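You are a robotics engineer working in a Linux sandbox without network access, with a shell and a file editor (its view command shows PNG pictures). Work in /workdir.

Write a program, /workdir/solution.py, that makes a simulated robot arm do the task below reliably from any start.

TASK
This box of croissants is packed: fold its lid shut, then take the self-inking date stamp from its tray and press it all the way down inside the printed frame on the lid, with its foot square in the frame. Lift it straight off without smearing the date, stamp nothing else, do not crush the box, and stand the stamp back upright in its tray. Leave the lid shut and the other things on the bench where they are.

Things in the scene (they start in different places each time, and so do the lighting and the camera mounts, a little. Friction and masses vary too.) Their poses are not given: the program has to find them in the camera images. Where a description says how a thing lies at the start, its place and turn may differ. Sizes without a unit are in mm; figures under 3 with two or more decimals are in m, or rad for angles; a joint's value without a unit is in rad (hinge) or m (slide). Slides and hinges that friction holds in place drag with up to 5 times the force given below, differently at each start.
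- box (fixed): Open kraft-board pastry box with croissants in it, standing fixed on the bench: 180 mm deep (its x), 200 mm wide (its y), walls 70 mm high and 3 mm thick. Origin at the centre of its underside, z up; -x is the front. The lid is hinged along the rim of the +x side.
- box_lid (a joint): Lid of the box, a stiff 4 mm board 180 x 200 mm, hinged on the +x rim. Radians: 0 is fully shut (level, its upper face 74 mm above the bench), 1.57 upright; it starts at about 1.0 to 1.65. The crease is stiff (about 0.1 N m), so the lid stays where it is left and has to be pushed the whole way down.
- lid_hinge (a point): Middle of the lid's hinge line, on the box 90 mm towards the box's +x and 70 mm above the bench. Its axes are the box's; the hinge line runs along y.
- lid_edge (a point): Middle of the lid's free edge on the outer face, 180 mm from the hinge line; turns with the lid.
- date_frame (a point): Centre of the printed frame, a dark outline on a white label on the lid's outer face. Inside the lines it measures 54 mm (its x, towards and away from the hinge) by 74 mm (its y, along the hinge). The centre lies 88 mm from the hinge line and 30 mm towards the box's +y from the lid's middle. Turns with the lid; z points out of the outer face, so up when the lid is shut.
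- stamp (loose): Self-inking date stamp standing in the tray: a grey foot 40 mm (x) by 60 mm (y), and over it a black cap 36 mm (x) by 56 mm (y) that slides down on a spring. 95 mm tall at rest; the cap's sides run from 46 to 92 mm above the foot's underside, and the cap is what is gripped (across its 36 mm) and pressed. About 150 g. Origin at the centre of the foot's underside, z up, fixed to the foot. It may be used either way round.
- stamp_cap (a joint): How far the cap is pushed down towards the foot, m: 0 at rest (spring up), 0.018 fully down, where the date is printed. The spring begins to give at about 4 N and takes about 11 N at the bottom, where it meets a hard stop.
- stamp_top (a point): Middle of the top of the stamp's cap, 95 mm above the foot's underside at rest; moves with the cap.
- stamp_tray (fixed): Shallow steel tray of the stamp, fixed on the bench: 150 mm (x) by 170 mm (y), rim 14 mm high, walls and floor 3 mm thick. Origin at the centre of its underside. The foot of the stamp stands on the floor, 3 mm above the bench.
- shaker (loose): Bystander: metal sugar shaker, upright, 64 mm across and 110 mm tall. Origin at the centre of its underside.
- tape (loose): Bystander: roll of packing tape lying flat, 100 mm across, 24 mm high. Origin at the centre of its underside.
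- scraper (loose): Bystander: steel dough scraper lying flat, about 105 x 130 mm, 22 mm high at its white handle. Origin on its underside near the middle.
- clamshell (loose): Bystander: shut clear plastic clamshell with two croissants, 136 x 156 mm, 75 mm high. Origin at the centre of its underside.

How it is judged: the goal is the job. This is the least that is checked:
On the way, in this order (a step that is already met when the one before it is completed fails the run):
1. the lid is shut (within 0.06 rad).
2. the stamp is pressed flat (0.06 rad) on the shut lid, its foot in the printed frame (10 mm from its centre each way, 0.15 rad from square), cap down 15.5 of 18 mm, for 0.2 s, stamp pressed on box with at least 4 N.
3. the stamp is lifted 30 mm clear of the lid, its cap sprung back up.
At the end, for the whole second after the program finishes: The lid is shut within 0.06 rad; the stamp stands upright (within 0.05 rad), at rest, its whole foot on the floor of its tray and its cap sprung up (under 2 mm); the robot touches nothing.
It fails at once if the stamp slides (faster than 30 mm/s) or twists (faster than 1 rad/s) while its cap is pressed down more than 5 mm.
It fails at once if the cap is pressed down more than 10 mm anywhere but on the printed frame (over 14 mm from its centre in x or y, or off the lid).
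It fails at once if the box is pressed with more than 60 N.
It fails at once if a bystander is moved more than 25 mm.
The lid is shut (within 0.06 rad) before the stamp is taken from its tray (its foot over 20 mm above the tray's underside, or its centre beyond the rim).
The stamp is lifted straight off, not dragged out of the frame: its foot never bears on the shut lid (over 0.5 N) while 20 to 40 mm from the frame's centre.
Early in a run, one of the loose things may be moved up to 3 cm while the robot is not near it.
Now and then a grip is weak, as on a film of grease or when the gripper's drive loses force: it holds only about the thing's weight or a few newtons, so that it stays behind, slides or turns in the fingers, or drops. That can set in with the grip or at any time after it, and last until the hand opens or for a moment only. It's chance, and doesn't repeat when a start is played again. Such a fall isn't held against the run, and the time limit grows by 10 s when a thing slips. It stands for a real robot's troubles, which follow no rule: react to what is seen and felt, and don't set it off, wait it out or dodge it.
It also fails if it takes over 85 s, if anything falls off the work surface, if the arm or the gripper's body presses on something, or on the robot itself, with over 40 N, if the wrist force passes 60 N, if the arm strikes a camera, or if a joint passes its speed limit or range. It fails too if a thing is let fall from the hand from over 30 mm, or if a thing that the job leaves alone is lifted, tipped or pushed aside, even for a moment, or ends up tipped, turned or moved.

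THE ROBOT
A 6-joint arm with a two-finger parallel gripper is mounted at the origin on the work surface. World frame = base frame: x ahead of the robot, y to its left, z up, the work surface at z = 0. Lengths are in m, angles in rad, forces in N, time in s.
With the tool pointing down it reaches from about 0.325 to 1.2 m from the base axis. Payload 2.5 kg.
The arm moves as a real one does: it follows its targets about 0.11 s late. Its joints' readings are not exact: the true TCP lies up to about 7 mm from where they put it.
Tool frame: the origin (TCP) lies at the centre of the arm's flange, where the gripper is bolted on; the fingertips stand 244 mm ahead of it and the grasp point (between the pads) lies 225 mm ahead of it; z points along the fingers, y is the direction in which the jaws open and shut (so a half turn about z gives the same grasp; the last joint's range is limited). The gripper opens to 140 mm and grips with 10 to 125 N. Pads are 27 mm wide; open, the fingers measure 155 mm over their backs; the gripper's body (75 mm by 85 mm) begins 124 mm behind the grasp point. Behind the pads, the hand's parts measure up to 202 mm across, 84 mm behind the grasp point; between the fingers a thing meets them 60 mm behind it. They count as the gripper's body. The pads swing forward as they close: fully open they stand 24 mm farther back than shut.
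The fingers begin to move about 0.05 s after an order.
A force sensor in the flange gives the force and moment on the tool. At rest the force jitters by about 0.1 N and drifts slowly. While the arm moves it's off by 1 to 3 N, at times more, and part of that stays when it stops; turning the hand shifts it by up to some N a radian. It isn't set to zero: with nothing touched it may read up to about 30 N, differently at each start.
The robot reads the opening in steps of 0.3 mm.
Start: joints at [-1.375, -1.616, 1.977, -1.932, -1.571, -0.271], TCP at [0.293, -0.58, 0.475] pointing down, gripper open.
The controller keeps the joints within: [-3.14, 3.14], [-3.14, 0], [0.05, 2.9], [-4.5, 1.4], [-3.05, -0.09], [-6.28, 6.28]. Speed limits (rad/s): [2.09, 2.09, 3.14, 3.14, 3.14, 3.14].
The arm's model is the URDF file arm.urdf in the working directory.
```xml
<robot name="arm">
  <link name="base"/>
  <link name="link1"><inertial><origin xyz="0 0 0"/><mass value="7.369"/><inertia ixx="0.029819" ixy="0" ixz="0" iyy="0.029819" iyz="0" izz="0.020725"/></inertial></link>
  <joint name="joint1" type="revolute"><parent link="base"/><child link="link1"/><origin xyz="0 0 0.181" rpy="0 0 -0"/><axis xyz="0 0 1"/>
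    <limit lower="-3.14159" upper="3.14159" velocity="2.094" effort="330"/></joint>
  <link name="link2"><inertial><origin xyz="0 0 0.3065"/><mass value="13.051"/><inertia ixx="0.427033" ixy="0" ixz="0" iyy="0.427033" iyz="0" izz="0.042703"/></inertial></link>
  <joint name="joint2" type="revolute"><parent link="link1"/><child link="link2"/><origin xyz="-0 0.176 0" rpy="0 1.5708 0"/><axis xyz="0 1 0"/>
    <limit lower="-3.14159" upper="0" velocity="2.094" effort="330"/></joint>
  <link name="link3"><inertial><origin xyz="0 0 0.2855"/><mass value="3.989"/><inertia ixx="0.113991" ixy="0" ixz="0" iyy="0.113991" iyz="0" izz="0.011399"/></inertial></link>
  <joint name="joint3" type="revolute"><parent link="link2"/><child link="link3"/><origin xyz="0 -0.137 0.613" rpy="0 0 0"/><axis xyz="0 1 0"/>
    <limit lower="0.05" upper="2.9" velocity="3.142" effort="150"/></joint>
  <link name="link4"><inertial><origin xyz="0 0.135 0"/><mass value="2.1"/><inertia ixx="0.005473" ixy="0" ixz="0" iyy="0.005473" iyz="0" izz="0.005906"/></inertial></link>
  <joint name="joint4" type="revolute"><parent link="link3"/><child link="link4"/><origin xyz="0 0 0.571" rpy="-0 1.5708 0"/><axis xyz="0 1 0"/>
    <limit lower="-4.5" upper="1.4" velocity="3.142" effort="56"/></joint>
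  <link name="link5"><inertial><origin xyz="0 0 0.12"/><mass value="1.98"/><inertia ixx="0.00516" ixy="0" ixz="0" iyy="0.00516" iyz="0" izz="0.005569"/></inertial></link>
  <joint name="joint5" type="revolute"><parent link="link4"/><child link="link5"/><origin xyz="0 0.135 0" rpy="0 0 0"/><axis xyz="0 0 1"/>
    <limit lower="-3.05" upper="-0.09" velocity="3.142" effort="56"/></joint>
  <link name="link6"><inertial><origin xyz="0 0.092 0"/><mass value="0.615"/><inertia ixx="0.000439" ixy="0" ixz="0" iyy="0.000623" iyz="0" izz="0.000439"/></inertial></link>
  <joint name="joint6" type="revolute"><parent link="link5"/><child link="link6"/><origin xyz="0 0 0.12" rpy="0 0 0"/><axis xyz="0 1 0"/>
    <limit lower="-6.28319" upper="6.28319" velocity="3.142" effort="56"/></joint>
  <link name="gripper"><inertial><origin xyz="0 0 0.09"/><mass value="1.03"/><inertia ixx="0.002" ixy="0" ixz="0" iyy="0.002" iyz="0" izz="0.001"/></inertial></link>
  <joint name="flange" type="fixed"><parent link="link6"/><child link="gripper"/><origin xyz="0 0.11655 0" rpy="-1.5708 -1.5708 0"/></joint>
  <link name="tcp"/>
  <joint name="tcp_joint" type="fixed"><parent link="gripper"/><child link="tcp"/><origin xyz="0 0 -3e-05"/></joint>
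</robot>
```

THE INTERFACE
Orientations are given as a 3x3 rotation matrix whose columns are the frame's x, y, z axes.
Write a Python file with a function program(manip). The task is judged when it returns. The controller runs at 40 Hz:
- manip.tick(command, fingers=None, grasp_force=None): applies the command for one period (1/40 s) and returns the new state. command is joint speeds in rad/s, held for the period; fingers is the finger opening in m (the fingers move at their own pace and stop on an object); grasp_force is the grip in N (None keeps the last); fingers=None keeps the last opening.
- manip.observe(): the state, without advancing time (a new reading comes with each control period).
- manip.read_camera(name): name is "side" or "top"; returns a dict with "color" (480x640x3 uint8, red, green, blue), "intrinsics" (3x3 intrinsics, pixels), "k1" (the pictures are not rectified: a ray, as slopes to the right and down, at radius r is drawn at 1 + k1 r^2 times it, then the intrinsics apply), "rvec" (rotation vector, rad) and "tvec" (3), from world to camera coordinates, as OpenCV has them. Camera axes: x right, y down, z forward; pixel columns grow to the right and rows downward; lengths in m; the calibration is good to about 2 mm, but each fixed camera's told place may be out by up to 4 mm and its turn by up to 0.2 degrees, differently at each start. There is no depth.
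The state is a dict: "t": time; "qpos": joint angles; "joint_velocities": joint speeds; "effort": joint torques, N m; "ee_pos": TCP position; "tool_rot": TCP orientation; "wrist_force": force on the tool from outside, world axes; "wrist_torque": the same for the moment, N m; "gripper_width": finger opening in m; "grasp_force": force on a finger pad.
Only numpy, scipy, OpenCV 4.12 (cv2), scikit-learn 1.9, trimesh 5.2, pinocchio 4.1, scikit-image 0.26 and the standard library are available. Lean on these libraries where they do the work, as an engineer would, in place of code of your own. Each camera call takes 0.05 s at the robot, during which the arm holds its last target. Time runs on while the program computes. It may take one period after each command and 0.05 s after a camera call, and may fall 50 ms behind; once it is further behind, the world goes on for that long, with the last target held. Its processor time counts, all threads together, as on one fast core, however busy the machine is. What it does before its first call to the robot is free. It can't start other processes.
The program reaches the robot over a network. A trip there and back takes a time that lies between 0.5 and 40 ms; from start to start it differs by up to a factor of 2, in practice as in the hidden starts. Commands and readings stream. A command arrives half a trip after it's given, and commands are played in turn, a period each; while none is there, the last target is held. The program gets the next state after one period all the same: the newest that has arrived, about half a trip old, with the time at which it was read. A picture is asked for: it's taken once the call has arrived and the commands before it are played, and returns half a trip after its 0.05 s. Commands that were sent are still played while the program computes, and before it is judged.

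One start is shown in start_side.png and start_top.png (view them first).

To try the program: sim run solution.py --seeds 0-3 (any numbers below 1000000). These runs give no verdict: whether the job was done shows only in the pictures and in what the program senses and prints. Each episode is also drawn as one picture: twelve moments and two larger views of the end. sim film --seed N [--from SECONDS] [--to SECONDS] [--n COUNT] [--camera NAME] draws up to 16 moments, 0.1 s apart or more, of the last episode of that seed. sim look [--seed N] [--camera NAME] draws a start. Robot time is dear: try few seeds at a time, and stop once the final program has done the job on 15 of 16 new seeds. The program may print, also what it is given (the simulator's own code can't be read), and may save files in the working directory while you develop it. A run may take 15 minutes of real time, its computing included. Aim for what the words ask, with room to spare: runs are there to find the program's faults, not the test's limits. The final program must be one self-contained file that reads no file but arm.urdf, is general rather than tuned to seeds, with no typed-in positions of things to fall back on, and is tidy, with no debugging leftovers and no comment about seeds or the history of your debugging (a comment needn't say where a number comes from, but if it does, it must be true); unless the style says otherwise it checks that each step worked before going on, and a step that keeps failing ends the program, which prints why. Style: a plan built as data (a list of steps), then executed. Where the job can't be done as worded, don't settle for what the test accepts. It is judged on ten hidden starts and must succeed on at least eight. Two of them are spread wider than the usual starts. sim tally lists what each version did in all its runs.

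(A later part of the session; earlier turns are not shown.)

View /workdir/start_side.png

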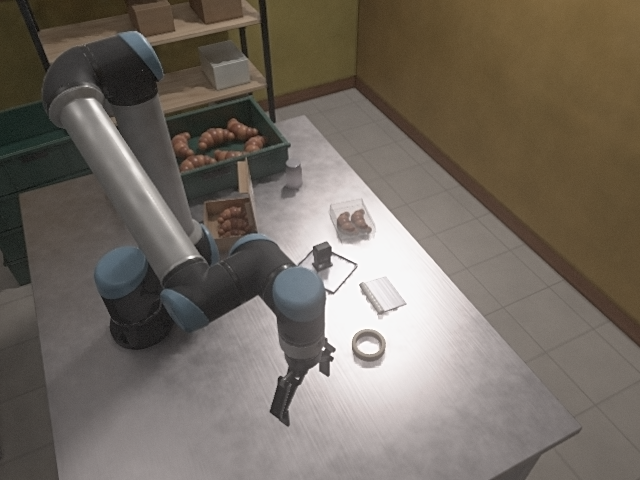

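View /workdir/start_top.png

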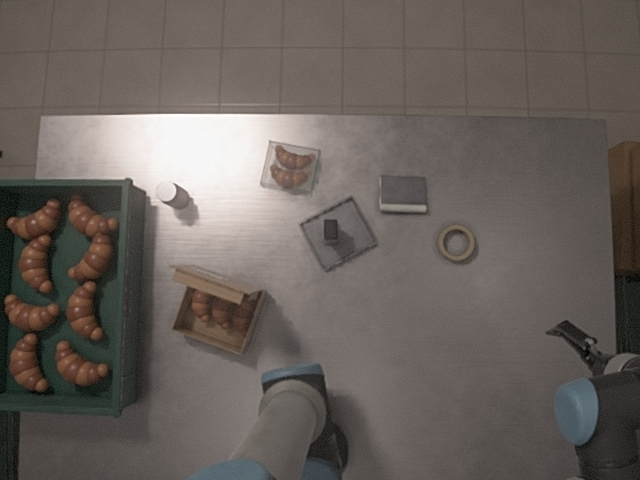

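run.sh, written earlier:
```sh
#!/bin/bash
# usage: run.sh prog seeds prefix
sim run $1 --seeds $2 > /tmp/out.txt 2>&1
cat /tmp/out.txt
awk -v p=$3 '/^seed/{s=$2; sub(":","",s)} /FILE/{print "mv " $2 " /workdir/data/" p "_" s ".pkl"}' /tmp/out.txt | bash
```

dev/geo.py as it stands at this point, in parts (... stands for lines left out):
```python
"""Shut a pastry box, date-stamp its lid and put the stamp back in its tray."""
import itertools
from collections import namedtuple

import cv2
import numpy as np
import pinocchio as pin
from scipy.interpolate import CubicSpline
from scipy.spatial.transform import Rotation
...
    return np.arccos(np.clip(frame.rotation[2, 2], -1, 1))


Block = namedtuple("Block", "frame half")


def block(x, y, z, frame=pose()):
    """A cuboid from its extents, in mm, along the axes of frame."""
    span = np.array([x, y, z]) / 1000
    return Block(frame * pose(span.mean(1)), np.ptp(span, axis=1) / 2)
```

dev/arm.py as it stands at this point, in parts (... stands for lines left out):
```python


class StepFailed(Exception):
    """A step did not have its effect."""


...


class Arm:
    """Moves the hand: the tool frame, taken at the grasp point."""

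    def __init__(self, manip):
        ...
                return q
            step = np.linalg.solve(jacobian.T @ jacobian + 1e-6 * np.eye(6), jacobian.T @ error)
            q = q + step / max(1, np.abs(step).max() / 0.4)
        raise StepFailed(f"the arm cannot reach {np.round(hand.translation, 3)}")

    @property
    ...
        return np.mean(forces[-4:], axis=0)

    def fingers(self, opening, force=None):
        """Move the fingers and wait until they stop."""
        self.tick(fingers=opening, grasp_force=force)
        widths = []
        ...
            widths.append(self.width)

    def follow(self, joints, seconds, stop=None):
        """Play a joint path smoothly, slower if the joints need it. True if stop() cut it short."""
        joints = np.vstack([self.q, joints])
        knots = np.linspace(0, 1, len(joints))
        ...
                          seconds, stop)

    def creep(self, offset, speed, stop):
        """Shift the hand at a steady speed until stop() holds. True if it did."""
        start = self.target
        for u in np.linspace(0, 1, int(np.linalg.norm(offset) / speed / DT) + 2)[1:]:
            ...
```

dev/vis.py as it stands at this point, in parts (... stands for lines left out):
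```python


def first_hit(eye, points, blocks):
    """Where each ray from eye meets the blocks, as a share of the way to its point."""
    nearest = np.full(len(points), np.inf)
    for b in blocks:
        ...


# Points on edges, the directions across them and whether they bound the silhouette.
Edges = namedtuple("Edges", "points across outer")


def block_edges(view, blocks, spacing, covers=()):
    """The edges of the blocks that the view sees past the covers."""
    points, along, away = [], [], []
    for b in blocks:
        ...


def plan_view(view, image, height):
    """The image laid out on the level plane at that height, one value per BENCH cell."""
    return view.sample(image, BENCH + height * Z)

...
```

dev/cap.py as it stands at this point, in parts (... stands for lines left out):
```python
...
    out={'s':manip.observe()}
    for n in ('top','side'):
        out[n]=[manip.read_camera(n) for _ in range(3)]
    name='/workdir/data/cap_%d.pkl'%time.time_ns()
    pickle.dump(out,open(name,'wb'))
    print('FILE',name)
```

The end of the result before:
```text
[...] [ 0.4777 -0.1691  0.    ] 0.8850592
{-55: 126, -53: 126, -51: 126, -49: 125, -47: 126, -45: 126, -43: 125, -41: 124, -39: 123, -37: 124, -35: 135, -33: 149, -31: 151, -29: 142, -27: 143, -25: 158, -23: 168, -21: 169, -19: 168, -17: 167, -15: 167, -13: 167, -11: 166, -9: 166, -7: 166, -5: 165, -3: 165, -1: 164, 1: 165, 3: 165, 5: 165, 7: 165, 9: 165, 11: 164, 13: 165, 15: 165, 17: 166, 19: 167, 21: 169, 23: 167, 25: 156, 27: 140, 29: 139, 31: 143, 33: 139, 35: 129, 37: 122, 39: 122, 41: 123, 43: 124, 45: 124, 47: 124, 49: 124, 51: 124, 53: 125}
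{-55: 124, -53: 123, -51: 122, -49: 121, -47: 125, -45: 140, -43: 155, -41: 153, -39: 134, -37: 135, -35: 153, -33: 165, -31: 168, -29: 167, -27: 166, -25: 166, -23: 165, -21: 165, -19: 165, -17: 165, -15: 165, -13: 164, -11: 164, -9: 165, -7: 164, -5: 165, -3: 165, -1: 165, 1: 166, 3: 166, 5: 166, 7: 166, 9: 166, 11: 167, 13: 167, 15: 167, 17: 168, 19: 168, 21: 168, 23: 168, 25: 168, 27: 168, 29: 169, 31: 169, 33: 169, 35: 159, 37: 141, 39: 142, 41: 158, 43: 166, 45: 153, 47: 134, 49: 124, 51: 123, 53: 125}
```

```bash
cd /workdir; cat > solution.py <<'E'
"""Shut a pastry box, date-stamp its lid and put the stamp back in its tray.

Things are found by fitting the edges of simple block models to the pictures. The top
camera sets the coordinates: the side camera is registered to it on the shut lid, and
the arm by its fingertips touching that lid. PLAN, at the end, lists the steps.
Lengths are in m, angles in rad and forces in N unless said otherwise.
"""
import itertools
from collections import namedtuple

import cv2
import numpy as np
import pinocchio as pin
from scipy.interpolate import CubicSpline
from scipy.spatial.transform import Rotation

cv2.setNumThreads(1)


class StepFailed(Exception):
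    """A step did not have its effect."""


def require(condition, complaint):
    if not condition:
        raise StepFailed(complaint)


# ---------------------------------------------------------------- geometry
X, Y, Z = np.eye(3)
Block = namedtuple("Block", "frame half")


def turn(vector):
    return pin.exp3(np.asarray(vector, float))


def pose(position=(0, 0, 0), rotation=np.eye(3)):
    return pin.SE3(np.array(rotation, float), np.array(position, float))


def moved(frame, move):
    """The frame shifted by move[:3] and turned about its origin by move[3:], in world axes."""
    return pose(frame.translation + move[:3], turn(move[3:]) @ frame.rotation)


def shifted(frame, offset):
    return pose(frame.translation + offset, frame.rotation)


def at_height(frame, height):
    return pose([*frame.translation[:2], height], frame.rotation)


def apply(frame, points):
    return np.asarray(points) @ frame.rotation.T + frame.translation


def unit(vector):
    return vector / np.linalg.norm(vector, axis=-1, keepdims=True)


def heading(vector):
    return np.arctan2(vector[1], vector[0])


def block(x, y, z, frame=pose()):
    """A cuboid from its extents, in mm, along the axes of frame."""
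    span = np.array([x, y, z]) / 1000
    return Block(frame * pose(span.mean(1)), np.ptp(span, axis=1) / 2)


def placed(frame, blocks):
    return [Block(frame * b.frame, b.half) for b in blocks]


# ---------------------------------------------------------------- the things
HINGE = np.array([0.090, 0, 0.070])
LID_TOP = 0.074
LID_THICKNESS = 0.004
LID_HALF = np.array([0.090, 0.100])
FRAME_CENTRE = np.array([0.002, 0.030, LID_TOP])
LABEL_HALF = np.array([0.035, 0.045])
BARE_LID = np.array([0, -0.050, LID_TOP])
TRAY_FLOOR = 0.003
TRAY_RIM = 0.014
TRAY_HALF = np.array([0.075, 0.085])
FOOT_HALF = np.array([0.020, 0.030])
CAP_SIZE = np.array([0.036, 0.056])
CAP_TRAVEL = 0.018
STAMP_HEIGHT = 0.095
STAMP_MIDDLE = 0.047 * Z

# The cap's corners are rounded, so its outline is that of a slightly smaller block.
CAP = block((-17, 17), (-27, 27), (46, 93))
COLUMN = block((-16, 16), (-26, 26), (4, 46))
STAMP = [CAP, COLUMN, block((-20, 20), (-30, 30), (0, 4))]

# Parts of the hand, from the grasp point.
FINGERTIP = 0.019
HALF_PAD = 0.0135
SHUT_FINGERS = [block((-13.5, 13.5), (-7, 7), (-15, 19)), block((-13.5, 13.5), (-14, 14), (-50, -15))]
LINKAGE = [block((-20, 20), (-60, 60), (-150, -44))]
HOLDING_FINGERS = [block((-16, 16), span, (-50, 21)) for span in ((-33, -16), (16, 33))]


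def lid_frame(lid_angle):
    """The lid in the box: origin on the hinge, z out of its outer face."""
    return pose(HINGE, turn(lid_angle * Y))


def box_blocks(lid_angle):
    """Body, lid and tuck flap."""
    return [block((-90, 90), (-100, 100), (0, 70)),
            block((-180, 0), (-100, 100), (0, 4), lid_frame(lid_angle)),
            block((-174, -172), (-88, 88), (-28, 0), lid_frame(lid_angle))]


# ---------------------------------------------------------------- pictures
class View:
    """The mean of some shots of one camera, as brightness and brownness."""

    def __init__(self, shots):
        shot = shots[0]
        self.focal = np.float32(np.diag(shot["intrinsics"])[:2])
        self.centre = np.float32(shot["intrinsics"][:2, 2])
        self.k1 = np.float32(shot["k1"])
        self.rotation = turn(np.ravel(shot["rvec"]))
        self.eye = -self.rotation.T @ np.ravel(shot["tvec"])
        self.rgb = np.mean([s["color"] for s in shots], axis=0, dtype=np.float32)
        self.grey = self.rgb @ np.float32([0.3, 0.59, 0.11]) + 25
        self.light = np.log(self.grey)
        self.brown = np.log((self.rgb[..., 0] + 5) / (self.rgb[..., 2] + 5))
        self.brown -= np.median(self.brown[160:320:4, 240:440:4])
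        self._gradients = {}

    def project(self, points):
        local = np.float32((points - self.eye) @ self.rotation.T)
        u, v = local[..., 0] / local[..., 2], local[..., 1] / local[..., 2]
        gain = 1 + self.k1 * (u * u + v * v)
        return np.stack([u * gain, v * gain], axis=-1) * self.focal + self.centre

    def sample(self, image, points):
        return cv2.remap(image, self.project(points), None, cv2.INTER_LINEAR,
                         borderMode=cv2.BORDER_REPLICATE)

    def gradients(self, blur):
        """Four layers: slopes of relative brightness and of brownness, rightward and downward."""
        if blur not in self._gradients:
            relative = max(blur, 1) / cv2.GaussianBlur(self.grey, (0, 0), 2 + blur)
            layers = ((self.grey, relative), (np.clip(self.brown, 0, 0.4), max(blur, 1)))
            self._gradients[blur] = cv2.merge(
                [cv2.Scharr(cv2.GaussianBlur(layer, (0, 0), blur), -1, dx, 1 - dx) * gain / 32
                 for layer, gain in layers for dx in (1, 0)])
        return self._gradients[blur]


# ---------------------------------------------------------------- fitting edges
# Points on edges, the outward directions across them and whether they bound the silhouette.
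Edges = namedtuple("Edges", "points across outer")
Fit = namedtuple("Fit", "frame score")
STILL = np.zeros((1, 6))


def first_hit(eye, points, blocks):
    """Where each ray from eye meets the blocks, as a share of the way to its point."""
    nearest = np.full(len(points), np.inf)
    for b in blocks:
        start = b.frame.actInv(eye)
        rays = (points - eye) @ b.frame.rotation + 1e-12
        low, high = (-b.half - start) / rays, (b.half - start) / rays
        enter, leave = np.minimum(low, high).max(1), np.maximum(low, high).min(1)
        nearest = np.where(enter < leave, np.minimum(nearest, enter), nearest)
    return nearest


def block_edges(view, blocks, spacing, covers=()):
    """The edges of the blocks that the view sees past the covers."""
    points, along, away = [], [], []
    for b, axis in itertools.product(blocks, range(3)):
        count = int(2 * b.half[axis] / spacing)
        if count < 2:
            continue
        signs = np.insert([[1., 1], [1, -1], [-1, 1], [-1, -1]], axis, 0, axis=1).repeat(count, 0)
        local = signs * b.half
        local[:, axis] = np.tile((np.arange(count) + 0.5) * 2 / count - 1, 4) * b.half[axis]
        points.append(apply(b.frame, local))
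        away.append(signs @ b.frame.rotation.T)
        along.append(np.tile(b.frame.rotation[:, axis], (len(local), 1)))
    points, along, away = (np.vstack(a) for a in (points, along, away))
    across = np.cross(along, unit(points - view.eye))
    length = np.linalg.norm(across, axis=1)
    across *= (np.sign(np.sum(across * away, 1)) / (length + 1e-9))[:, None]
    seen = (length > 0.35) & (first_hit(view.eye, points + 2e-4 * away, [*blocks, *covers]) > 1)
    points, across = points[seen], across[seen]
    return Edges(points, across, np.isinf(first_hit(view.eye, points + 0.002 * across, blocks)))


def lid_edges(view, box, lid_angle):
    """The outlines of the lid and of its label. Outward means away from the brown board."""
    face = box * lid_frame(lid_angle) * pose(-HINGE)
    points, along, away = [], [], []
    for centre, half, sign in ((LID_TOP * Z, LID_HALF, 1), (FRAME_CENTRE, LABEL_HALF, -1)):
        for axis, side in itertools.product((0, 1), (-1, 1)):
            local = np.zeros((30, 3))
            local[:, axis] = np.linspace(-0.9, 0.9, len(local)) * half[axis]
            local[:, 1 - axis] = side * half[1 - axis]
            points.append(apply(face, centre + local))
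            along.append(np.tile(face.rotation[:, axis], (len(local), 1)))
            away.append(np.tile(sign * side * face.rotation[:, 1 - axis], (len(local), 1)))
    points, along, away = (np.vstack(a) for a in (points, along, away))
    across = unit(np.cross(along, points - view.eye))
    across *= np.sign(np.sum(across * away, 1))[:, None]
    return Edges(points, across, np.ones(len(points), bool))


# Contrasts rate the outward slopes of brightness and brownness at each edge point.
def brown_inside(light, brown, outer):
    return np.tanh(-brown / 0.06) * outer / outer.mean()


def board_edge(light, brown, outer):
    return np.log1p(np.hypot(0.5 * light, np.minimum(brown, 0)) / 0.05)


def dark_inside(light, brown, outer):
    step = np.where(outer, np.maximum(light, -0.4 * light), 0.5 * np.abs(light))
    return np.log1p(np.hypot(step, np.maximum(brown, 0) * outer) / 0.06)


def carried(points, origin, moves):
    turns = Rotation.from_rotvec(moves[:, 3:]).as_matrix()
    return (points - origin) @ turns.transpose(0, 2, 1) + (origin + moves[:, None, :3])


def edge_scorer(views, edges_at, contrast, blur):
    """A scorer: given a frame, it gives a function that rates an array of moves from there."""
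    def support(view, edges, origin, moves):
        if edges.outer.sum() < 6:
            return np.zeros(len(moves))
        nu, nv = unit(view.project(edges.points + 0.002 * edges.across) - view.project(edges.points)).T
        g = view.sample(view.gradients(blur), carried(edges.points, origin, moves))
        light, brown = g[..., 0] * nu + g[..., 1] * nv, g[..., 2] * nu + g[..., 3] * nv
        sideways = np.abs(g[..., 0] * nv - g[..., 1] * nu)
        light = np.sign(light) * np.maximum(np.abs(light) - 0.5 * sideways, 0)
        return contrast(light, brown, edges.outer).mean(1)

    def scorer(frame):
        edges = [edges_at(view, frame) for view in views]
        return lambda moves: np.mean([support(view, e, frame.translation, moves)
                                      for view, e in zip(views, edges)], axis=0)
    return scorer


def block_scorer(views, blocks, spacing, contrast, blur, covers=()):
    return edge_scorer(views, lambda view, frame: block_edges(view, placed(frame, blocks), spacing, covers),
                       contrast, blur)


def level_moves(shift, angle=0):
    """The spread of a search that slides, and perhaps turns, a thing on a level surface."""
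    return np.diag([shift, shift, 0, 0, 0, angle])[[0, 1, 5] if angle else [0, 1]]


def search(scorer, frame, reach, step):
    """The best fit on a level grid round the frame."""
    ticks = np.arange(-reach, reach + 1e-9, step)
    moves = np.zeros((len(ticks) ** 2, 6))
    moves[:, 0], moves[:, 1] = np.repeat(ticks, len(ticks)), np.tile(ticks, len(ticks))
    scores = scorer(frame)(moves)
    return Fit(moved(frame, moves[scores.argmax()]), scores.max())


def refine(scorer, frame, spread, rounds=6, count=120):
    """The best fit near the frame, by the cross-entropy method."""
    random = np.random.default_rng(0)
    rate = scorer(frame)
    mean, covariance = np.zeros(len(spread)), np.eye(len(spread))
    for _ in range(rounds):
        trials = random.multivariate_normal(mean, covariance, count)
        elite = trials[np.argsort(-rate(trials @ spread))[:count // 8]]
        mean, covariance = elite.mean(0), 0.8 * np.cov(elite.T) + 0.2 * covariance
    move = mean @ spread
    return Fit(moved(frame, move), rate(move[None])[0])


def best(fits, count):
    return sorted(fits, key=lambda fit: -fit.score)[:count]


# ---------------------------------------------------------------- finding things
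BoxFit = namedtuple("BoxFit", "frame score lid_angle")
CELL = 0.003
BENCH = np.stack(np.meshgrid(np.arange(0.15, 0.93, CELL), np.arange(-0.6, 0.6, CELL), [0.0],
                             indexing="ij"), axis=-1)[:, :, 0]


def plan_view(view, image, height):
    """The image laid out on the level plane at that height, one value per BENCH cell."""
    return view.sample(image, BENCH + height * Z)


def peak(scores):
    return BENCH[np.unravel_index(scores.argmax(), scores.shape)]


def find_box(views):
    """The box and its lid's angle, from the outline of the largest brown patch."""
    def scorer(angle, spacing, blur):
        return block_scorer(views, box_blocks(angle), spacing, brown_inside, blur)

    def improve(fit):
        box, _, angle = fit
        for blur, shift, swing in ((3, 0.008, 0.27), (2, 0.004, 0.1)):
            box, _ = refine(scorer(angle, 0.014, blur), box, level_moves(shift, 10 * shift), 4, 80)
            score, angle = max((scorer(a, 0.014, blur)(box)(STILL)[0], a)
                               for a in np.abs(angle + np.linspace(-swing, swing, 7)))
        return BoxFit(box, score, angle)

    top = views[0]
    centre = peak(cv2.blur(plan_view(top, np.clip(top.brown, -0.4, 0.3), HINGE[2]), (60, 60)))
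    fits = [BoxFit(*search(scorer(angle, 0.025, 3), pose(centre, turn(yaw * Z)), 0.06, 0.012), angle)
            for yaw in np.arange(-np.pi, np.pi, 0.22) for angle in (1.0, 1.3, 1.6)]
    return best(map(improve, best(fits, 5)), 1)[0]


def lid_scorer(views, lid_angle, blur):
    return edge_scorer(views, lambda view, box: lid_edges(view, box, lid_angle), board_edge, blur)


def fit_shut_lid(view, box, turn_spread):
    """The box's pose in one view, from the outlines of its shut lid and label."""
    box, _ = search(lid_scorer([view], 0, 2), box, 0.021, 0.003)
    box, _ = refine(lid_scorer([view], 0, 2), box, level_moves(0.003, turn_spread), 4)
    return refine(lid_scorer([view], 0, 0.7), box, level_moves(0.002, turn_spread / 2))


def measure_lid_angle(views, box):
    angles = np.arange(0, 1.8, 0.025)
    return angles[np.argmax([lid_scorer(views, a, 0.7)(box)(STILL)[0] for a in angles])]


def find_tray(top):
    """The tray, from the thin line of its rim: all four sides must show."""
    grey = np.uint8(np.clip((plan_view(top, top.light, TRAY_RIM - 0.003) - 3.2) * 100, 0, 255))
    line = np.float32(np.minimum(cv2.absdiff(grey, cv2.medianBlur(grey, 9)), 15)) / 15
    tint = np.abs(cv2.blur(plan_view(top, top.brown, TRAY_RIM), (3, 3)))
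    line[cv2.dilate(tint, np.ones((5, 5))) > 0.2] = 0
    line = cv2.GaussianBlur(line, (0, 0), 0.8)
    a, b = np.round((TRAY_HALF - 0.002) / CELL).astype(int)
    size = int(np.hypot(*line.shape))
    fits = []
    for yaw in np.arange(-np.pi / 2, np.pi / 2, 0.05):
        rotation = turn(yaw * Z)[:2, :2]
        corner = np.array(line.shape) / 2 - rotation @ [size / 2, size / 2]
        square = cv2.warpAffine(line, np.c_[rotation[::-1, ::-1], corner[::-1]], (size, size),
                                flags=cv2.INTER_LINEAR | cv2.WARP_INVERSE_MAP)
        ends, flanks = cv2.blur(square, (2 * b + 1, 1)), cv2.blur(square, (1, 2 * a + 1))
        score = ends[:-2 * a, b:-b] * ends[2 * a:, b:-b] * flanks[a:-a, :-2 * b] * flanks[a:-a, 2 * b:]
        cell = np.unravel_index(score.argmax(), score.shape)
        place = (corner + rotation @ np.add(cell, (a, b))) * CELL
        fits.append(Fit(pose(BENCH[0, 0] + [*place, 0], turn(yaw * Z)), score[cell] ** 0.25))
    return best(fits, 1)[0]


def stamp_scorer(views, spacing, blur, covers):
    """Rates the stamp's edges, and that the cap is its dark end."""
    outline = block_scorer(views, STAMP, spacing, dark_inside, blur, covers)
    lattice = np.array(list(itertools.product((-0.6, 0, 0.6), repeat=3)))
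    ends = np.vstack([apply(b.frame, lattice * b.half) for b in (CAP, COLUMN)])

    def scorer(frame):
        rate_outline = outline(frame)

        def rate(moves):
            points = carried(apply(frame, ends), frame.translation, moves)
            cap, column = np.split(views[0].sample(views[0].light, points), 2, axis=1)
            lying = 1 - abs(frame.rotation[2, 2])
            return rate_outline(moves) + 0.5 * lying * np.clip(column.mean(1) - cap.mean(1), -0.2, 0.1)
        return rate
    return scorer


def standing_poses(spot):
    return [pose(spot, turn(yaw * Z)) for yaw in np.arange(0, np.pi, np.pi / 12)]


def lying_poses(spot):
    return [pose(spot + half * Z, turn(yaw * Z) @ turn(np.pi / 2 * axis)) * pose(-STAMP_MIDDLE)
            for half, axis in zip(FOOT_HALF - 0.001, (Y, X))
            for yaw in np.arange(0, 2 * np.pi, np.pi / 10)]


def is_standing(stamp):
    return stamp.rotation[2, 2] > 0.9


def find_stamp(views, guesses, reach, covers):
    """The stamp, within reach of one of the guessed poses."""
    coarse = stamp_scorer(views, 0.008, 1.5, covers)
    fine = stamp_scorer(views, 0.004, 0.7, covers)
    fits = best([search(coarse, guess, reach, 0.005) for guess in guesses], 6)
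    fits = [refine(coarse, fit.frame, level_moves(0.004, 0.15), 4, 80) for fit in fits]
    fits = [refine(fine, fit.frame, level_moves(0.002, 0.06), 4, 80) for fit in fits]
    stamp, score = best(fits, 1)[0]
    if is_standing(stamp):
        cap = block_scorer(views[:1], [CAP], 0.003, dark_inside, 0.7)
        return Fit(refine(cap, stamp, level_moves(0.0015, 0.05)).frame, score)
    for scorer in (coarse, fine):
        stamp, score = refine(scorer, stamp, np.diag([0.003] * 3 + [0.08] * 3), 8, 200)
    return Fit(stamp, score)


def newly_dark_spot(before, after):
    """Where the top view has darkened most, and by how much."""
    darkening = plan_view(after, before.light - after.light, 0.04)
    darkening = cv2.GaussianBlur(darkening, (0, 0), 5) - cv2.GaussianBlur(darkening, (0, 0), 30)
    return peak(darkening), darkening.max()


def sight_held(side, expected, blocks, covers, reach):
    """A thing on the hand, at a known height and turn, as the side camera sees it."""
    def edges_at(view, frame):
        hidden = placed(frame * expected.inverse(), covers)
        return block_edges(view, placed(frame, blocks), 0.003, hidden)

    rough, _ = search(edge_scorer([side], edges_at, dark_inside, 1.0), expected, reach, 0.002)
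    return refine(edge_scorer([side], edges_at, dark_inside, 0.7), rough, level_moves(0.0015), 4)


# ---------------------------------------------------------------- the arm
DT = 1 / 40
GRASP_POINT = pose(0.225 * Z)
WRIST_CENTRE = -0.342 * Z
JOINT_LOW = np.array([-3.14, -3.14, 0.05, -4.5, -3.05, -6.28]) + 0.05
JOINT_HIGH = np.array([3.14, 0, 2.9, 1.4, -0.09, 6.28]) - 0.05
JOINT_SPEED = 0.75 * np.array([2.09, 2.09, 3.14, 3.14, 3.14, 3.14])


def hand_pose(position, jaw, pointing=-Z):
    return pose(position, np.c_[np.cross(jaw, pointing), jaw, pointing])


class Arm:
    """Moves the hand: the tool frame, taken at the grasp point."""

    def __init__(self, manip):
        self.model = pin.buildModelFromUrdf("arm.urdf")
        self.data = self.model.createData()
        self.tcp = self.model.getFrameId("tcp")
        self.manip = manip
        self.state = manip.observe()
        self.home = self.q = np.array(self.state["qpos"])
        self.error = np.zeros(3)  # where the hand is, less where the joints put it

    def forward(self, q):
        pin.framesForwardKinematics(self.model, self.data, q)
        return shifted(self.data.oMf[self.tcp] * GRASP_POINT, self.error)

    def inverse(self, hand, q):
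        to_tcp = GRASP_POINT.inverse()
        for _ in range(40):
            miss = pin.log6((self.forward(q) * to_tcp).actInv(hand * to_tcp)).vector
            if np.linalg.norm(miss) < 1e-6 and np.all((JOINT_LOW < q) & (q < JOINT_HIGH)):
                return q
            jacobian = pin.computeFrameJacobian(self.model, self.data, q, self.tcp)
            step = np.linalg.solve(jacobian.T @ jacobian + 1e-6 * np.eye(6), jacobian.T @ miss)
            q = q + step / max(1, np.abs(step).max() / 0.3)
        raise StepFailed(f"the arm cannot reach {np.round(hand.translation, 3)}")

    def posture(self, hand, either_way=True):
        """Joints for the hand's pose, in the arm's starting configuration."""
        wrist = apply(hand, WRIST_CENTRE)
        require(np.hypot(*wrist[:2]) > 0.28, "the wrist would come too near the arm's base")
        q = self.home.copy()
        q[0] += heading(wrist) - heading(self.forward(q).translation)
        q[5] += pin.log3(self.forward(q).rotation.T @ hand.rotation)[2]
        q = self.inverse(hand, q)
        options = q[5] + np.arange(-4, 5) * (np.pi if either_way else 2 * np.pi)
        q[5] = min(options[np.abs(options) < 4], key=lambda angle: abs(angle - self.q[5]))
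        return q

    def can_reach(self, *hands):
        try:
            for hand in hands:
                self.posture(hand)
        except StepFailed:
            return False
        return True

    @property
    def target(self):
        return self.forward(self.q)

    @property
    def hand(self):
        return self.forward(np.array(self.state["qpos"]))

    @property
    def width(self):
        return self.state["gripper_width"]

    @property
    def force(self):
        return np.array(self.state["wrist_force"])

    def tick(self, q=None, **fingers):
        speed = np.zeros(6) if q is None else np.clip((q - self.q) / DT, -JOINT_SPEED, JOINT_SPEED)
        self.q = self.q + speed * DT
        self.state = self.manip.tick(speed, **fingers)

    def wait(self, seconds):
        """Hold still, and return the wrist forces read meanwhile."""
        forces = []
        for _ in range(round(seconds / DT)):
            self.tick()
            forces.append(self.force)
        return np.array(forces)

    def settle(self):
        """Let the arm catch up with its target, and return the wrist force at rest."""
        return self.wait(0.3)[-4:].mean(0)

    def fingers(self, opening, force=None):
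        """Move the fingers and wait until they stop."""
        self.tick(fingers=opening, grasp_force=force)
        widths = []
        while len(widths) < 10 or (np.ptp(widths[-5:]) > 4e-4 and len(widths) < 80):
            self.tick()
            widths.append(self.width)

    def follow(self, joints, seconds, stop=None):
        """Play a joint path smoothly, slower if the joints need it. True if stop() cut it short."""
        joints = np.vstack([self.q, joints])
        needed = 1.9 * np.max(np.abs(np.diff(joints, axis=0)) * (len(joints) - 1) / JOINT_SPEED)
        u = np.linspace(0, 1, int(max(seconds, needed) / DT) + 2)[1:]
        path = CubicSpline(np.linspace(0, 1, len(joints)), joints)
        for q in path(u ** 3 * (10 - 15 * u + 6 * u * u)):
            self.tick(q)
            if stop and stop():
                return True
        return False

    def swing(self, hand, either_way=True, speed=0.6):
        """Move the hand through free space."""
        length = np.linalg.norm(hand.translation - self.target.translation)
        self.follow([self.posture(hand, either_way)], max(length / speed, 1.5 * np.sqrt(length), 0.3))

    def trace(self, hands, seconds, stop=None):
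        joints = [self.q]
        for hand in hands:
            joints.append(self.inverse(hand, joints[-1]))
        return self.follow(joints[1:], seconds, stop)

    def shift(self, offset, speed=0.2):
        """Move the hand in a straight line."""
        length, start = np.linalg.norm(offset), self.target
        self.trace([shifted(start, u * offset) for u in np.linspace(0, 1, 7)[1:]],
                   max(length / speed, 2.2 * np.sqrt(length), 0.2))

    def rise_to(self, height):
        if height > self.target.translation[2]:
            self.shift((height - self.target.translation[2]) * Z)

    def creep(self, offset, speed, stop):
        """Shift the hand at a steady speed until stop() holds. True if it did."""
        start = self.target
        for u in np.linspace(0, 1, int(np.linalg.norm(offset) / speed / DT) + 2)[1:]:
            self.tick(self.inverse(shifted(start, u * offset), self.q))
            if stop():
                return True
        return False

    def feel(self, offset, speed, threshold=3.2):
        """Creep until the upward force steps up. Returns the hand's pose at contact, or None."""
        forces, hands = [self.settle()[2]] * 14, []

        def touched():
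            forces.append(self.force[2])
            hands.append(self.hand)
            level = min(np.median(forces[-16:-4]), forces[0] + 2)
            return min(forces[-2:]) - level > threshold

        if self.creep(offset, speed, touched) or self.follow([self.q], 0.2, touched):
            return hands[max(len(hands) - 2, 0)]
        return None


# ---------------------------------------------------------------- the job
VIEW_SWING = -0.75      # turn of the base from the start that clears both cameras' views
HIGH = 0.32             # hand height that clears the open lid
CARRY = 0.20            # hand height at which a held stamp clears the bystanders
GRIP_HEIGHT = 0.069     # grasp point above the underside of the foot
GRIP_FORCE = 50
JAW_MARGIN = 0.032      # opening beyond the cap's width
PUSH_RADIUS = 0.14      # fingertips from the hinge
HOVER = 0.007           # foot above the lid while it is lined up
SLIP_DEPTH = 0.004      # a foot that lands this far from its expected height has slipped
SLIP_SHIFT = 0.013      # so has one that is seen this far from where it should hang
PRESS_FORCE = 17
MIN_SCORE = {"box": 0.45, "lid": 0.35, "tray": 0.3, "stamp": 0.35, "held": 0.4}


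class Job:
    """What is known of the scene, and the steps that change it."""

    def __init__(self, manip):
        self.manip = manip
        self.arm = Arm(manip)
        self.viewpoint = at_height(pose(rotation=turn(VIEW_SWING * Z)) * self.arm.target, HIGH)
        self.side_shift = np.zeros(3)
        self.views = None           # both cameras, while nothing has moved since
        self.reference = None       # the top view with the lid shut and the stamp not yet touched
        self.lid_touch = None       # the side view and the hand's pose, fingertips on the shut lid
        self.box = self.lid_angle = self.tray = self.stamp = None
        self.in_hand = None         # the stamp's pose in the hand, while it is held
        self.grip_width = None
        self.contact = None         # the hand's pose as the foot met the lid
        self.stamped = False

    # ---- helpers
    def view(self, name):
        view = View([self.manip.read_camera(name) for _ in range(2)])
        if name == "side":
            view.eye += self.side_shift
        return view

    def look(self):
        """Both cameras' views, with the arm out of the way."""
        if self.views is None:
            self.arm.rise_to(CARRY if self.lid_angle == 0 else HIGH)
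            self.arm.swing(self.viewpoint, speed=0.8)
            self.arm.wait(0.2)
            self.views = self.view("top"), self.view("side")
        return self.views

    def covers(self):
        return placed(self.box, box_blocks(0)[:2])

    def support_under(self, point):
        """The point of the lid, the tray's floor or the bench below a point."""
        for thing, half, height in ((self.box, LID_HALF, LID_TOP), (self.tray, TRAY_HALF, TRAY_FLOOR)):
            if np.all(np.abs(thing.actInv(point)[:2]) < half):
                return np.array([*point[:2], height])
        return np.array([*point[:2], 0])

    def held_stamp(self):
        return self.arm.hand * self.in_hand

    def holding(self):
        return self.in_hand is not None and abs(self.arm.width - self.grip_width) < 0.004

    def require_hold(self):
        require(self.holding(), "the stamp slipped out of the fingers")

    def let_go(self):
        """Open the hand and draw it back along the fingers."""
        self.stamp = self.held_stamp()
        self.arm.fingers(self.grip_width + JAW_MARGIN)
        self.in_hand = None
        self.arm.shift(-0.07 * self.arm.target.rotation[:, 2])

    def carry_over(self, spot):
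        """Carry the upright stamp to above a spot, square to the box."""
        self.require_hold()
        self.arm.rise_to(CARRY)
        self.arm.swing(hand_pose([*spot[:2], CARRY], self.box.rotation[:, 0]), speed=0.3)
        self.require_hold()

    def put_down(self, height):
        """Lower the stamp, however far it has slid, onto a surface at that height and let go."""
        gap = (self.arm.target * self.in_hand).translation[2] - height
        if gap > 0.055:
            self.arm.shift((0.05 - gap) * Z)
        self.require_hold()
        contact = self.arm.feel(-(min(gap, 0.055) + 0.008) * Z, 0.028)
        if contact is not None:
            self.arm.shift(contact.translation - self.arm.target.translation)
            self.arm.wait(0.1)
        self.let_go()

    def take(self, hand, width, clear):
        """Close on the cap with the hand at that pose, coming in from clear behind it."""
        arm = self.arm
        self.views = None
        arm.tick(fingers=width + JAW_MARGIN)
        start = hand * pose(-clear * Z)
        arm.swing(at_height(start, max(start.translation[2], CARRY)))
        arm.shift(start.translation - arm.target.translation)
        arm.wait(0.15)
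        self.require_stamp_unmoved()
        blocked = arm.feel(hand.translation - start.translation, 0.04) is not None
        if blocked:
            arm.shift(start.translation - arm.target.translation)
        require(not blocked, "the fingers met something on their way to the cap")
        arm.fingers(0, GRIP_FORCE)
        self.grip_width = width
        self.in_hand = arm.hand.actInv(self.stamp)
        if not self.holding():
            found = arm.width
            self.let_go()
            raise StepFailed(f"the fingers closed to {found * 1000:.0f} mm, which is not the cap's width")

    def require_stamp_unmoved(self):
        hand = self.arm.hand
        covers = self.covers() + placed(hand, [block((-25, 25), (-70, 70), (-300, 19))])
        scorer = block_scorer([self.view("side")], STAMP, 0.004, dark_inside, 1.0, covers)
        here, around = search(scorer, self.stamp, 0.004, 0.002), search(scorer, self.stamp, 0.034, 0.002)
        require(around.score < max(1.35 * here.score, MIN_SCORE["stamp"]), "the stamp has been moved")

    def sight_stamp(self, reach):
        """The held stamp's pose as the side camera sees it, if it hangs at the expected height."""
        self.arm.wait(0.25)
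        self.require_hold()
        fingers = placed(self.arm.hand, HOLDING_FINGERS + LINKAGE)
        return sight_held(self.view("side"), self.held_stamp(), STAMP, fingers, reach)

    # ---- conditions
    def stamp_fallen(self):
        return not is_standing(self.stamp)

    def unstamped(self):
        return not self.stamped

    def stamp_in_tray(self):
        corners = np.c_[FOOT_HALF * [[1, 1], [1, -1], [-1, 1], [-1, -1]], np.zeros(4)]
        corners = apply(self.tray.actInv(self.stamp), corners)
        return is_standing(self.stamp) and np.all(np.abs(corners[:, :2]) < TRAY_HALF - 0.005)

    def stamp_needed(self):
        return not (self.stamped and self.stamp_in_tray())

    # ---- steps
    def locate_box(self):
        self.arm.tick(fingers=0, grasp_force=20)
        self.lid_angle = self.views = None
        if self.box is None:
            fit = find_box(self.look())
            require(fit.score > MIN_SCORE["box"], "no open box is seen")
            self.box, self.lid_angle = fit.frame, fit.lid_angle
        else:
            self.lid_angle = measure_lid_angle(self.look(), self.box)

    def shut_lid(self):
        """Sweep the shut fingertips round the hinge, then press until the lid is home."""
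        arm = self.arm
        self.views = None
        arm.error = np.zeros(3)

        def pushing(angle):
            touch = apply(lid_frame(angle), [-PUSH_RADIUS, BARE_LID[1], LID_THICKNESS])
            return hand_pose(apply(self.box, touch + [HALF_PAD, 0, FINGERTIP]), self.box.rotation[:, 1])

        angles = np.linspace(min(max(self.lid_angle + 0.33, 1.3), 2.1), 0.08, 16)
        path = [pushing(angle).translation for angle in angles]
        arm.swing(at_height(pushing(angles[0]), HIGH))
        arm.shift(path[0] - arm.target.translation)
        rest = arm.settle()
        jammed = arm.trace([pose(point, arm.target.rotation) for point in path[1:]], 2.6,
                           lambda: np.linalg.norm(arm.force - rest) > 18)
        require(not jammed, "the lid resists")
        rest = arm.settle()
        require(arm.creep(-0.024 * Z, 0.006, lambda: arm.force[2] - rest[2] > 7), "the lid's stop is not felt")
        hand = arm.hand
        require(abs(hand.translation[2] - FINGERTIP - LID_TOP) < 0.011, "the lid stopped at the wrong height")
        arm.wait(0.15)
        self.lid_touch = self.view("side"), hand
        self.lid_angle = 0

    def survey(self):
        """Check the lid, find the frame and the tray, and register the side camera and the arm."""
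        top, side = self.look()
        box, score = fit_shut_lid(top, self.box, 0.04)
        seen, side_score = fit_shut_lid(side, box, 0)
        require(min(score, side_score) > MIN_SCORE["lid"], "the shut lid and its label are not seen")
        touch_view, hand = self.lid_touch
        correction = box.translation - seen.translation
        self.side_shift = self.side_shift + correction
        side.eye += correction
        touch_view.eye += correction
        self.box = box
        require(measure_lid_angle((top, side), box) < 0.04, "the lid stands ajar")

        expected = at_height(hand, LID_TOP + FINGERTIP)
        fingers = sight_held(touch_view, expected, SHUT_FINGERS, placed(expected, LINKAGE), 0.016)
        require(fingers.score > MIN_SCORE["held"], "the fingertips were not seen on the lid")
        self.arm.error = fingers.frame.translation - hand.translation

        self.tray, score = find_tray(top)
        require(score > MIN_SCORE["tray"], "the tray is not seen")
        self.reference = top

    def locate_stamp(self):
        """Find the stamp: in its tray at first, later wherever it was left or has fallen."""
        if self.holding():
            self.return_stamp()
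        elif self.in_hand is not None:
            self.in_hand = None
            self.arm.tick(fingers=self.grip_width + JAW_MARGIN)
        views = self.look()
        tray = apply(self.tray, TRAY_FLOOR * Z)
        if self.stamp is None:
            fits = [find_stamp(views, standing_poses(tray), 0.075, self.covers())]
        else:
            spots = [self.support_under(self.stamp.translation)]
            dark, darkening = newly_dark_spot(self.reference, views[0])
            if darkening > 0.08:
                spots = [self.support_under(dark)] + [s for s in spots if np.linalg.norm((s - dark)[:2]) > 0.03]
            fits = [find_stamp(views, standing_poses(s) + lying_poses(s), 0.04, self.covers()) for s in spots]
        stamp, score = best(fits, 1)[0]
        if score < MIN_SCORE["stamp"]:
            self.views = None
            raise StepFailed("the stamp is not seen")
        self.stamp = stamp

    def stand_stamp_up(self):
        """Take a fallen stamp with the hand leaning, and stand it in the tray leaning the other way."""
        arm, axes = self.arm, self.stamp.rotation.T
        across = np.argmin(np.abs(axes[:2, 2]))
        jaw = unit(axes[across] * [1, 1, 0])
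        along = unit(np.cross(jaw, Z) * (np.cross(jaw, Z) @ axes[2]))
        cap = apply(self.stamp, GRIP_HEIGHT * Z)
        cap[2] = max(cap[2], self.support_under(cap)[2] + 0.030)
        tray = apply(self.tray, TRAY_FLOOR * Z)
        away_from_box = heading(tray - self.box.translation)
        for lean, swing in itertools.product((0.7, 0.5), (0, 0.4, -0.4, 0.8, -0.8)):
            grip = hand_pose(cap, jaw, -np.cos(lean) * Z - np.sin(lean) * along)
            upright = self.stamp.actInv(grip)
            yaw = away_from_box + swing - heading(upright.rotation[:, 2])
            standing = pose(tray, turn(yaw * Z))
            if arm.can_reach(grip * pose(-0.07 * Z), grip, standing * upright):
                break
        else:
            raise StepFailed("the fallen stamp lies out of reach")
        self.take(grip, CAP_SIZE[across], 0.07)
        arm.rise_to(CARRY + 0.03)
        self.require_hold()
        arm.swing(at_height(standing * self.in_hand.inverse(), CARRY + 0.03), either_way=False, speed=0.3)
        self.put_down(TRAY_FLOOR)
        self.locate_stamp()
        require(is_standing(self.stamp), "the stamp fell over again")

    def pick_stamp(self):
        grip = hand_pose(self.stamp.translation + GRIP_HEIGHT * Z, self.stamp.rotation[:, 0])
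        self.take(grip, CAP_SIZE[0], STAMP_HEIGHT - GRIP_HEIGHT + FINGERTIP + 0.012)
        self.in_hand = hand_pose(GRIP_HEIGHT * Z, X).inverse()
        self.arm.rise_to(max(CARRY, self.arm.target.translation[2] + 0.055))
        self.arm.wait(0.15)
        self.require_hold()

    def bring_to_frame(self):
        """Carry the stamp over the frame and check that it still hangs as it was gripped."""
        self.carry_over(apply(self.box, FRAME_CENTRE))
        seen = self.sight_stamp(0.04)
        if np.linalg.norm(seen.frame.translation - self.held_stamp().translation) > SLIP_SHIFT:
            self.carry_over(apply(self.box, BARE_LID))
            self.put_down(LID_TOP)
            raise StepFailed("the stamp has shifted in the fingers")

    def seat_foot(self):
        """Line the foot up with the frame just above the lid, then set it down."""
        arm, centre = self.arm, apply(self.box, FRAME_CENTRE)
        contact = arm.feel((LID_TOP + HOVER + GRIP_HEIGHT - arm.target.translation[2]) * Z, 0.035)
        if contact is None:
            for _ in range(4):
                seen = self.sight_stamp(0.012)
                require(seen.score > MIN_SCORE["held"], "the stamp is not seen over the frame")
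                miss = (centre - seen.frame.translation) * [1, 1, 0]
                if np.linalg.norm(miss) < 0.0015:
                    break
                arm.shift(miss)
            require(np.linalg.norm(miss) < 0.004, "the foot cannot be lined up with the frame")
            contact = arm.feel(-(HOVER + SLIP_DEPTH) * Z, 0.012)
        if contact is None or contact.translation[2] - GRIP_HEIGHT - LID_TOP > SLIP_DEPTH:
            self.unload_and_let_go()
            raise StepFailed("the stamp has slid in the fingers")
        self.contact = contact

    def press(self):
        """Push the cap down to its hard stop and hold it there."""
        arm = self.arm

        def pressed():
            return arm.force[2] - self.hanging_force > PRESS_FORCE

        def down_to(travel):
            return (self.contact.translation[2] - travel - arm.target.translation[2]) * Z

        stopped = (arm.creep(down_to(CAP_TRAVEL - 0.003), 0.014, pressed)
                   or arm.creep(down_to(CAP_TRAVEL + 0.004), 0.003, pressed))
        load = arm.wait(0.6)[:, 2].min() - self.hanging_force
        travel = self.contact.translation[2] - arm.hand.translation[2]
        if not (stopped and load > PRESS_FORCE - 3 and travel > CAP_TRAVEL - 0.002):
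            self.unload_and_let_go()
            raise StepFailed(f"the cap did not stay at its stop ({travel * 1000:.0f} mm, {load:.0f} N)")
        self.stamped = True

    def unload_and_let_go(self):
        """Rise until the cap has sprung up, and leave the stamp standing."""
        arm = self.arm
        arm.wait(0.15)

        def unloaded():
            return arm.force[2] - self.hanging_force < 3.2

        if not unloaded():
            arm.creep((CAP_TRAVEL + 0.005) * Z, 0.01, unloaded)
        self.let_go()

    def lift_off(self):
        self.arm.shift((CAP_TRAVEL + 0.006) * Z, speed=0.018)
        self.arm.rise_to(CARRY)
        self.arm.wait(0.15)
        self.require_hold()

    def return_stamp(self):
        self.carry_over(self.tray.translation)
        self.put_down(TRAY_FLOOR)

    def check_bench(self):
        self.locate_stamp()
        require(self.stamp_in_tray(), "the stamp does not stand in its tray")
        require(measure_lid_angle(self.look(), self.box) < 0.04, "the lid stands ajar")


# A step is skipped unless its condition holds. When it fails, the plan resumes at its fallback.
Step = namedtuple("Step", "name action fallback condition", defaults=[None])
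PLAN = [
    Step("find the box", Job.locate_box, "find the box"),
    Step("shut the lid", Job.shut_lid, "find the box"),
    Step("find the frame and the tray", Job.survey, "find the box"),
    Step("find the stamp", Job.locate_stamp, "find the stamp"),
    Step("stand the stamp up", Job.stand_stamp_up, "find the stamp", Job.stamp_fallen),
    Step("pick the stamp up", Job.pick_stamp, "find the stamp", Job.stamp_needed),
    Step("bring it over the frame", Job.bring_to_frame, "find the stamp", Job.unstamped),
    Step("seat its foot in the frame", Job.seat_foot, "find the stamp", Job.unstamped),
    Step("press it down", Job.press, "find the stamp", Job.unstamped),
    Step("lift it straight off", Job.lift_off, "find the stamp", Job.holding),
    Step("stand it in its tray", Job.return_stamp, "find the stamp", Job.holding),
    Step("check the bench", Job.check_bench, "find the stamp"),
]
ATTEMPTS = 3


def program(manip):
    job = Job(manip)
    names = [step.name for step in PLAN]
    failures = dict.fromkeys(names, 0)
    index = 0
    while index < len(PLAN):
        step = PLAN[index]
        index += 1
        if step.condition and not step.condition(job):
            continue
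        try:
            step.action(job)
        except StepFailed as reason:
            failures[step.name] += 1
            print(f"{job.arm.state['t']:.1f} s: could not {step.name}: {reason}")
            if failures[step.name] == ATTEMPTS:
                print(f"Giving up: '{step.name}' failed {ATTEMPTS} times.")
                return
            index = names.index(step.fallback)
    print("Done: the lid is shut and stamped, and the stamp stands in its tray.")
E
python - <<'E'
s=open('/workdir/solution.py').read()
s=s.replace("""        contact = arm.feel((LID_TOP + HOVER""","""        self.hanging_force = arm.wait(0.1)[:, 2].mean()
        contact = arm.feel((LID_TOP + HOVER""")
s=s.replace("""            contact = arm.feel(-(HOVER + SLIP""","""            self.hanging_force = arm.wait(0.1)[:, 2].mean()
            contact = arm.feel(-(HOVER + SLIP""")
s=s.replace("""        self.stamped = False
""","""        self.hanging_force = None   # the upward wrist force with the stamp hanging free
        self.stamped = False
""")
open('/workdir/solution.py','w').write(s)
E
cat > dev/tail.py <<'E'


# ======== development recorder
import pickle, time
_program = program
LOG = {'ticks': [], 'fits': [], 'shots': []}
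TAG = ['']
JOB = []
def _wrap(name):
    f = globals()[name]
    def g(*a, **k):
        r = f(*a, **k)
        v = a[0] if isinstance(a[0], tuple) else (a[0],)
        extra = ''
        if name == 'sight_held':
            extra = 'off %s' % np.round((r.frame.translation - a[1].translation) * 1000, 1)
        if hasattr(r, 'frame'):
            print('     %s %s yaw %.2f up %.2f score %.2f %s' % (name, np.round(r.frame.translation, 4), heading(r.frame.rotation[:, 0]), r.frame.rotation[2, 2], r.score, extra or np.round(r[2:], 2)))
            LOG['fits'].append((name, TAG[0], [(x.idx, x.eye.copy()) for x in v], r.frame.homogeneous, a[1].homogeneous if name == 'sight_held' else None, JOB[0].box.homogeneous if JOB[0].box is not None else None))
        else:
            print('     ', name, r)
        return r
    globals()[name] = g
for _n in ('find_box', 'fit_shut_lid', 'find_tray', 'find_stamp', 'sight_held', 'measure_lid_angle', 'newly_dark_spot'):
    _wrap(_n)
_vi = View.__init__
def _init(self, shots):
    _vi(self, shots); self.idx = len(LOG['shots']); LOG['shots'].append((TAG[0], shots, JOB[0].arm.hand.homogeneous))
View.__init__ = _init
_tick = Arm.tick
HOOK = [None]
def _t(self, *a, **k):
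    _tick(self, *a, **k); LOG['ticks'].append((TAG[0], self.state))
    if HOOK[0]: HOOK[0](self)
Arm.tick = _t
_ji = Job.__init__
def _j(self, m):
    _ji(self, m); JOB.append(self)
Job.__init__ = _j
def _step(s):
    def act(job):
        TAG[0] = s.name
        print('  %.1f %s' % (job.arm.state['t'], s.name))
        s.action(job)
        if s.action is Job.survey: print('      arm err', np.round(job.arm.error * 1000, 1), 'side', np.round(job.side_shift * 1000, 1))
        if s.action is Job.seat_foot: print('      contact dz %.1f' % (1000 * (job.contact.translation[2] - GRIP_HEIGHT - LID_TOP)))
        if s.action is Job.press:
            print('      travel %.1f force %.1f' % (1000 * (job.contact.translation[2] - job.arm.hand.translation[2]), job.arm.force[2] - job.hanging_force))
            LOG['pressed'] = (job.view('side').idx, job.side_shift, job.box.homogeneous)
    return s._replace(action=act)
PLAN = [_step(s) for s in PLAN]
def program(manip):
    try:
        _program(manip)
    finally:
        name = '/workdir/data/cap_%d.pkl' % time.time_ns(); pickle.dump(LOG, open(name, 'wb')); print('FILE', name)
E
cat > dev/go.sh <<'E'
#!/bin/bash
cd /workdir; cat solution.py dev/tail.py $3 > dev/rec.py; dev/run.sh dev/rec.py $1 ${2:-r} | grep -v FILE
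E
chmod +x dev/go.sh; time dev/go.sh 1-3
```

```text
seed 1: ran (42.82 s, 1.59 s of it while the program computed)
  peaks (forces smoothed over 0.04 s; joint_speed as a share of its limit): {'wrist_N': 21.81, 'joint_speed': 0.73}
  printed:
      0.0 find the box
         find_box [0.5162 0.254  0.    ] yaw 0.36 up 1.00 score 0.67 [1.57]
      1.9 shut the lid
      11.0 find the frame and the tray
         fit_shut_lid [0.523  0.2593 0.    ] yaw 0.32 up 1.00 score 0.86 []
         fit_shut_lid [0.5244 0.2467 0.    ] yaw 0.32 up 1.00 score 0.82 []
          measure_lid_angle 0.0
         sight_held [0.4927 0.2036 0.093 ] yaw 0.36 up -1.00 score 0.81 off [-7.6  9.   0. ]
         find_tray [ 0.5277 -0.0393  0.    ] yaw -0.12 up 1.00 score 0.64 []
          arm err [-7.6  9.  -3. ] side [-1.3 12.5  0. ]
      14.6 find the stamp
         find_stamp [ 0.5315 -0.044   0.003 ] yaw 1.07 up 1.00 score 0.78 []
      14.6 pick the stamp up
      21.7 bring it over the frame
         sight_held [0.5168 0.2871 0.1309] yaw -2.82 up 1.00 score 0.57 off [ 1.4 -1.3  0. ]
      23.3 seat its foot in the frame
         sight_held [0.5146 0.2859 0.0809] yaw -2.82 up 1.00 score 0.74 off [-0.8 -2.5  0. ]
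         sight_held [0.5154 0.2875 0.0809] yaw -2.82 up 1.00 score 0.71 off [-1.  -3.4  0. ]
          contact dz 0.9
      27.4 press it down
          travel 18.5 force 19.5
      30.6 lift it straight off
      32.7 stand it in its tray
      38.2 check the bench
          newly_dark_spot (array([ 0.528, -0.015,  0.   ]), np.float32(0.12725095))
         find_stamp [ 0.5281 -0.0372  0.003 ] yaw 0.29 up 1.00 score 0.64 []
          measure_lid_angle 0.0
    Done: the lid is shut and stamped, and the stamp stands in its tray.
seed 2: ran (38.1 s, 1.28 s of it while the program computed)
  peaks (forces smoothed over 0.04 s; joint_speed as a share of its limit): {'wrist_N': 21.0, 'joint_speed': 0.73}
  printed:
      0.0 find the box
         find_box [ 0.5166 -0.0967  0.    ] yaw -0.30 up 1.00 score 0.86 [1.42]
      1.9 shut the lid
      10.1 find the frame and the tray
         fit_shut_lid [ 0.5135 -0.098   0.    ] yaw -0.28 up 1.00 score 0.87 []
         fit_shut_lid [ 0.5117 -0.0938  0.    ] yaw -0.28 up 1.00 score 0.70 []
          measure_lid_angle 0.0
         sight_held [ 0.4518 -0.1501  0.093 ] yaw -0.30 up -1.00 score 0.00 off [-16. -16.   0.]
    13.0 s: could not find the frame and the tray: the fingertips were not seen on the lid
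      13.0 find the box
          measure_lid_angle 0.0
      14.2 shut the lid
      21.9 find the frame and the tray
         fit_shut_lid [ 0.5135 -0.098   0.    ] yaw -0.29 up 1.00 score 0.87 []
         fit_shut_lid [ 0.5135 -0.098   0.    ] yaw -0.29 up 1.00 score 0.71 []
          measure_lid_angle 0.0
         sight_held [ 0.4492 -0.152   0.093 ] yaw -0.28 up -1.00 score 0.00 off [-16. -16.   0.]
    24.8 s: could not find the frame and the tray: the fingertips were not seen on the lid
      24.8 find the box
          measure_lid_angle 0.0
      25.8 shut the lid
      33.6 find the frame and the tray
         fit_shut_lid [ 0.5135 -0.098   0.    ] yaw -0.28 up 1.00 score 0.87 []
         fit_shut_lid [ 0.5134 -0.0979  0.    ] yaw -0.28 up 1.00 score 0.70 []
          measure_lid_angle 0.0
         sight_held [ 0.4492 -0.152   0.093 ] yaw -0.29 up -1.00 score 0.00 off [-16. -16.   0.]
    36.4 s: could not find the frame and the tray: the fingertips were not seen on the lid
    Giving up: 'find the frame and the tray' failed 3 times.
seed 3: ran (41.48 s, 1.68 s of it while the program computed)
  peaks (forces smoothed over 0.04 s; joint_speed as a share of its limit): {'wrist_N': 21.12, 'joint_speed': 0.73}
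  printed:
      0.0 find the box
         find_box [0.5327 0.0973 0.    ] yaw 0.04 up 1.00 score 0.81 [1.33]
      1.9 shut the lid
      10.3 find the frame and the tray
         fit_shut_lid [0.5306 0.0985 0.    ] yaw 0.05 up 1.00 score 0.93 []
         fit_shut_lid [0.5296 0.0938 0.    ] yaw 0.05 up 1.00 score 0.81 []
          measure_lid_angle 0.0
         sight_held [0.4967 0.047  0.093 ] yaw 0.04 up -1.00 score 1.11 off [-2.6  1.4  0. ]
         find_tray [ 0.5042 -0.2457  0.    ] yaw -0.32 up 1.00 score 0.60 []
          arm err [-2.6  1.4 -2.9] side [0.9 4.6 0. ]
      13.6 find the stamp
         find_stamp [ 0.481  -0.2423  0.003 ] yaw 2.70 up 1.00 score 1.04 []
      13.6 pick the stamp up
      20.6 bring it over the frame
         sight_held [0.5295 0.1292 0.1308] yaw -3.09 up 1.00 score 1.07 off [-1.3  0.7  0. ]
      22.3 seat its foot in the frame
         sight_held [0.5281 0.1282 0.0809] yaw -3.09 up 1.00 score 0.76 off [-2.8 -0.3  0. ]
         sight_held [0.5321 0.128  0.0809] yaw -3.09 up 1.00 score 0.88 off [-1.6 -0.9  0. ]
          contact dz 0.4
      26.5 press it down
          travel 18.3 force 19.4
      29.5 lift it straight off
      31.7 stand it in its tray
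      37.3 check the bench
          newly_dark_spot (array([ 0.513, -0.261,  0.   ]), np.float32(0.28230602))
         find_stamp [ 0.5021 -0.2443  0.003 ] yaw -2.99 up 1.00 score 0.85 []
          measure_lid_angle 0.0
    Done: the lid is shut and stamped, and the stamp stands in its tray.
seed 1 drawn, picture: /workdir/pics/film_17_1.png
seed 2 drawn, picture: /workdir/pics/film_17_2.png
seed 3 drawn, picture: /workdir/pics/film_17_3.png
3 run

real	1m25.206s
user	0m0.193s
sys	0m0.045s
```

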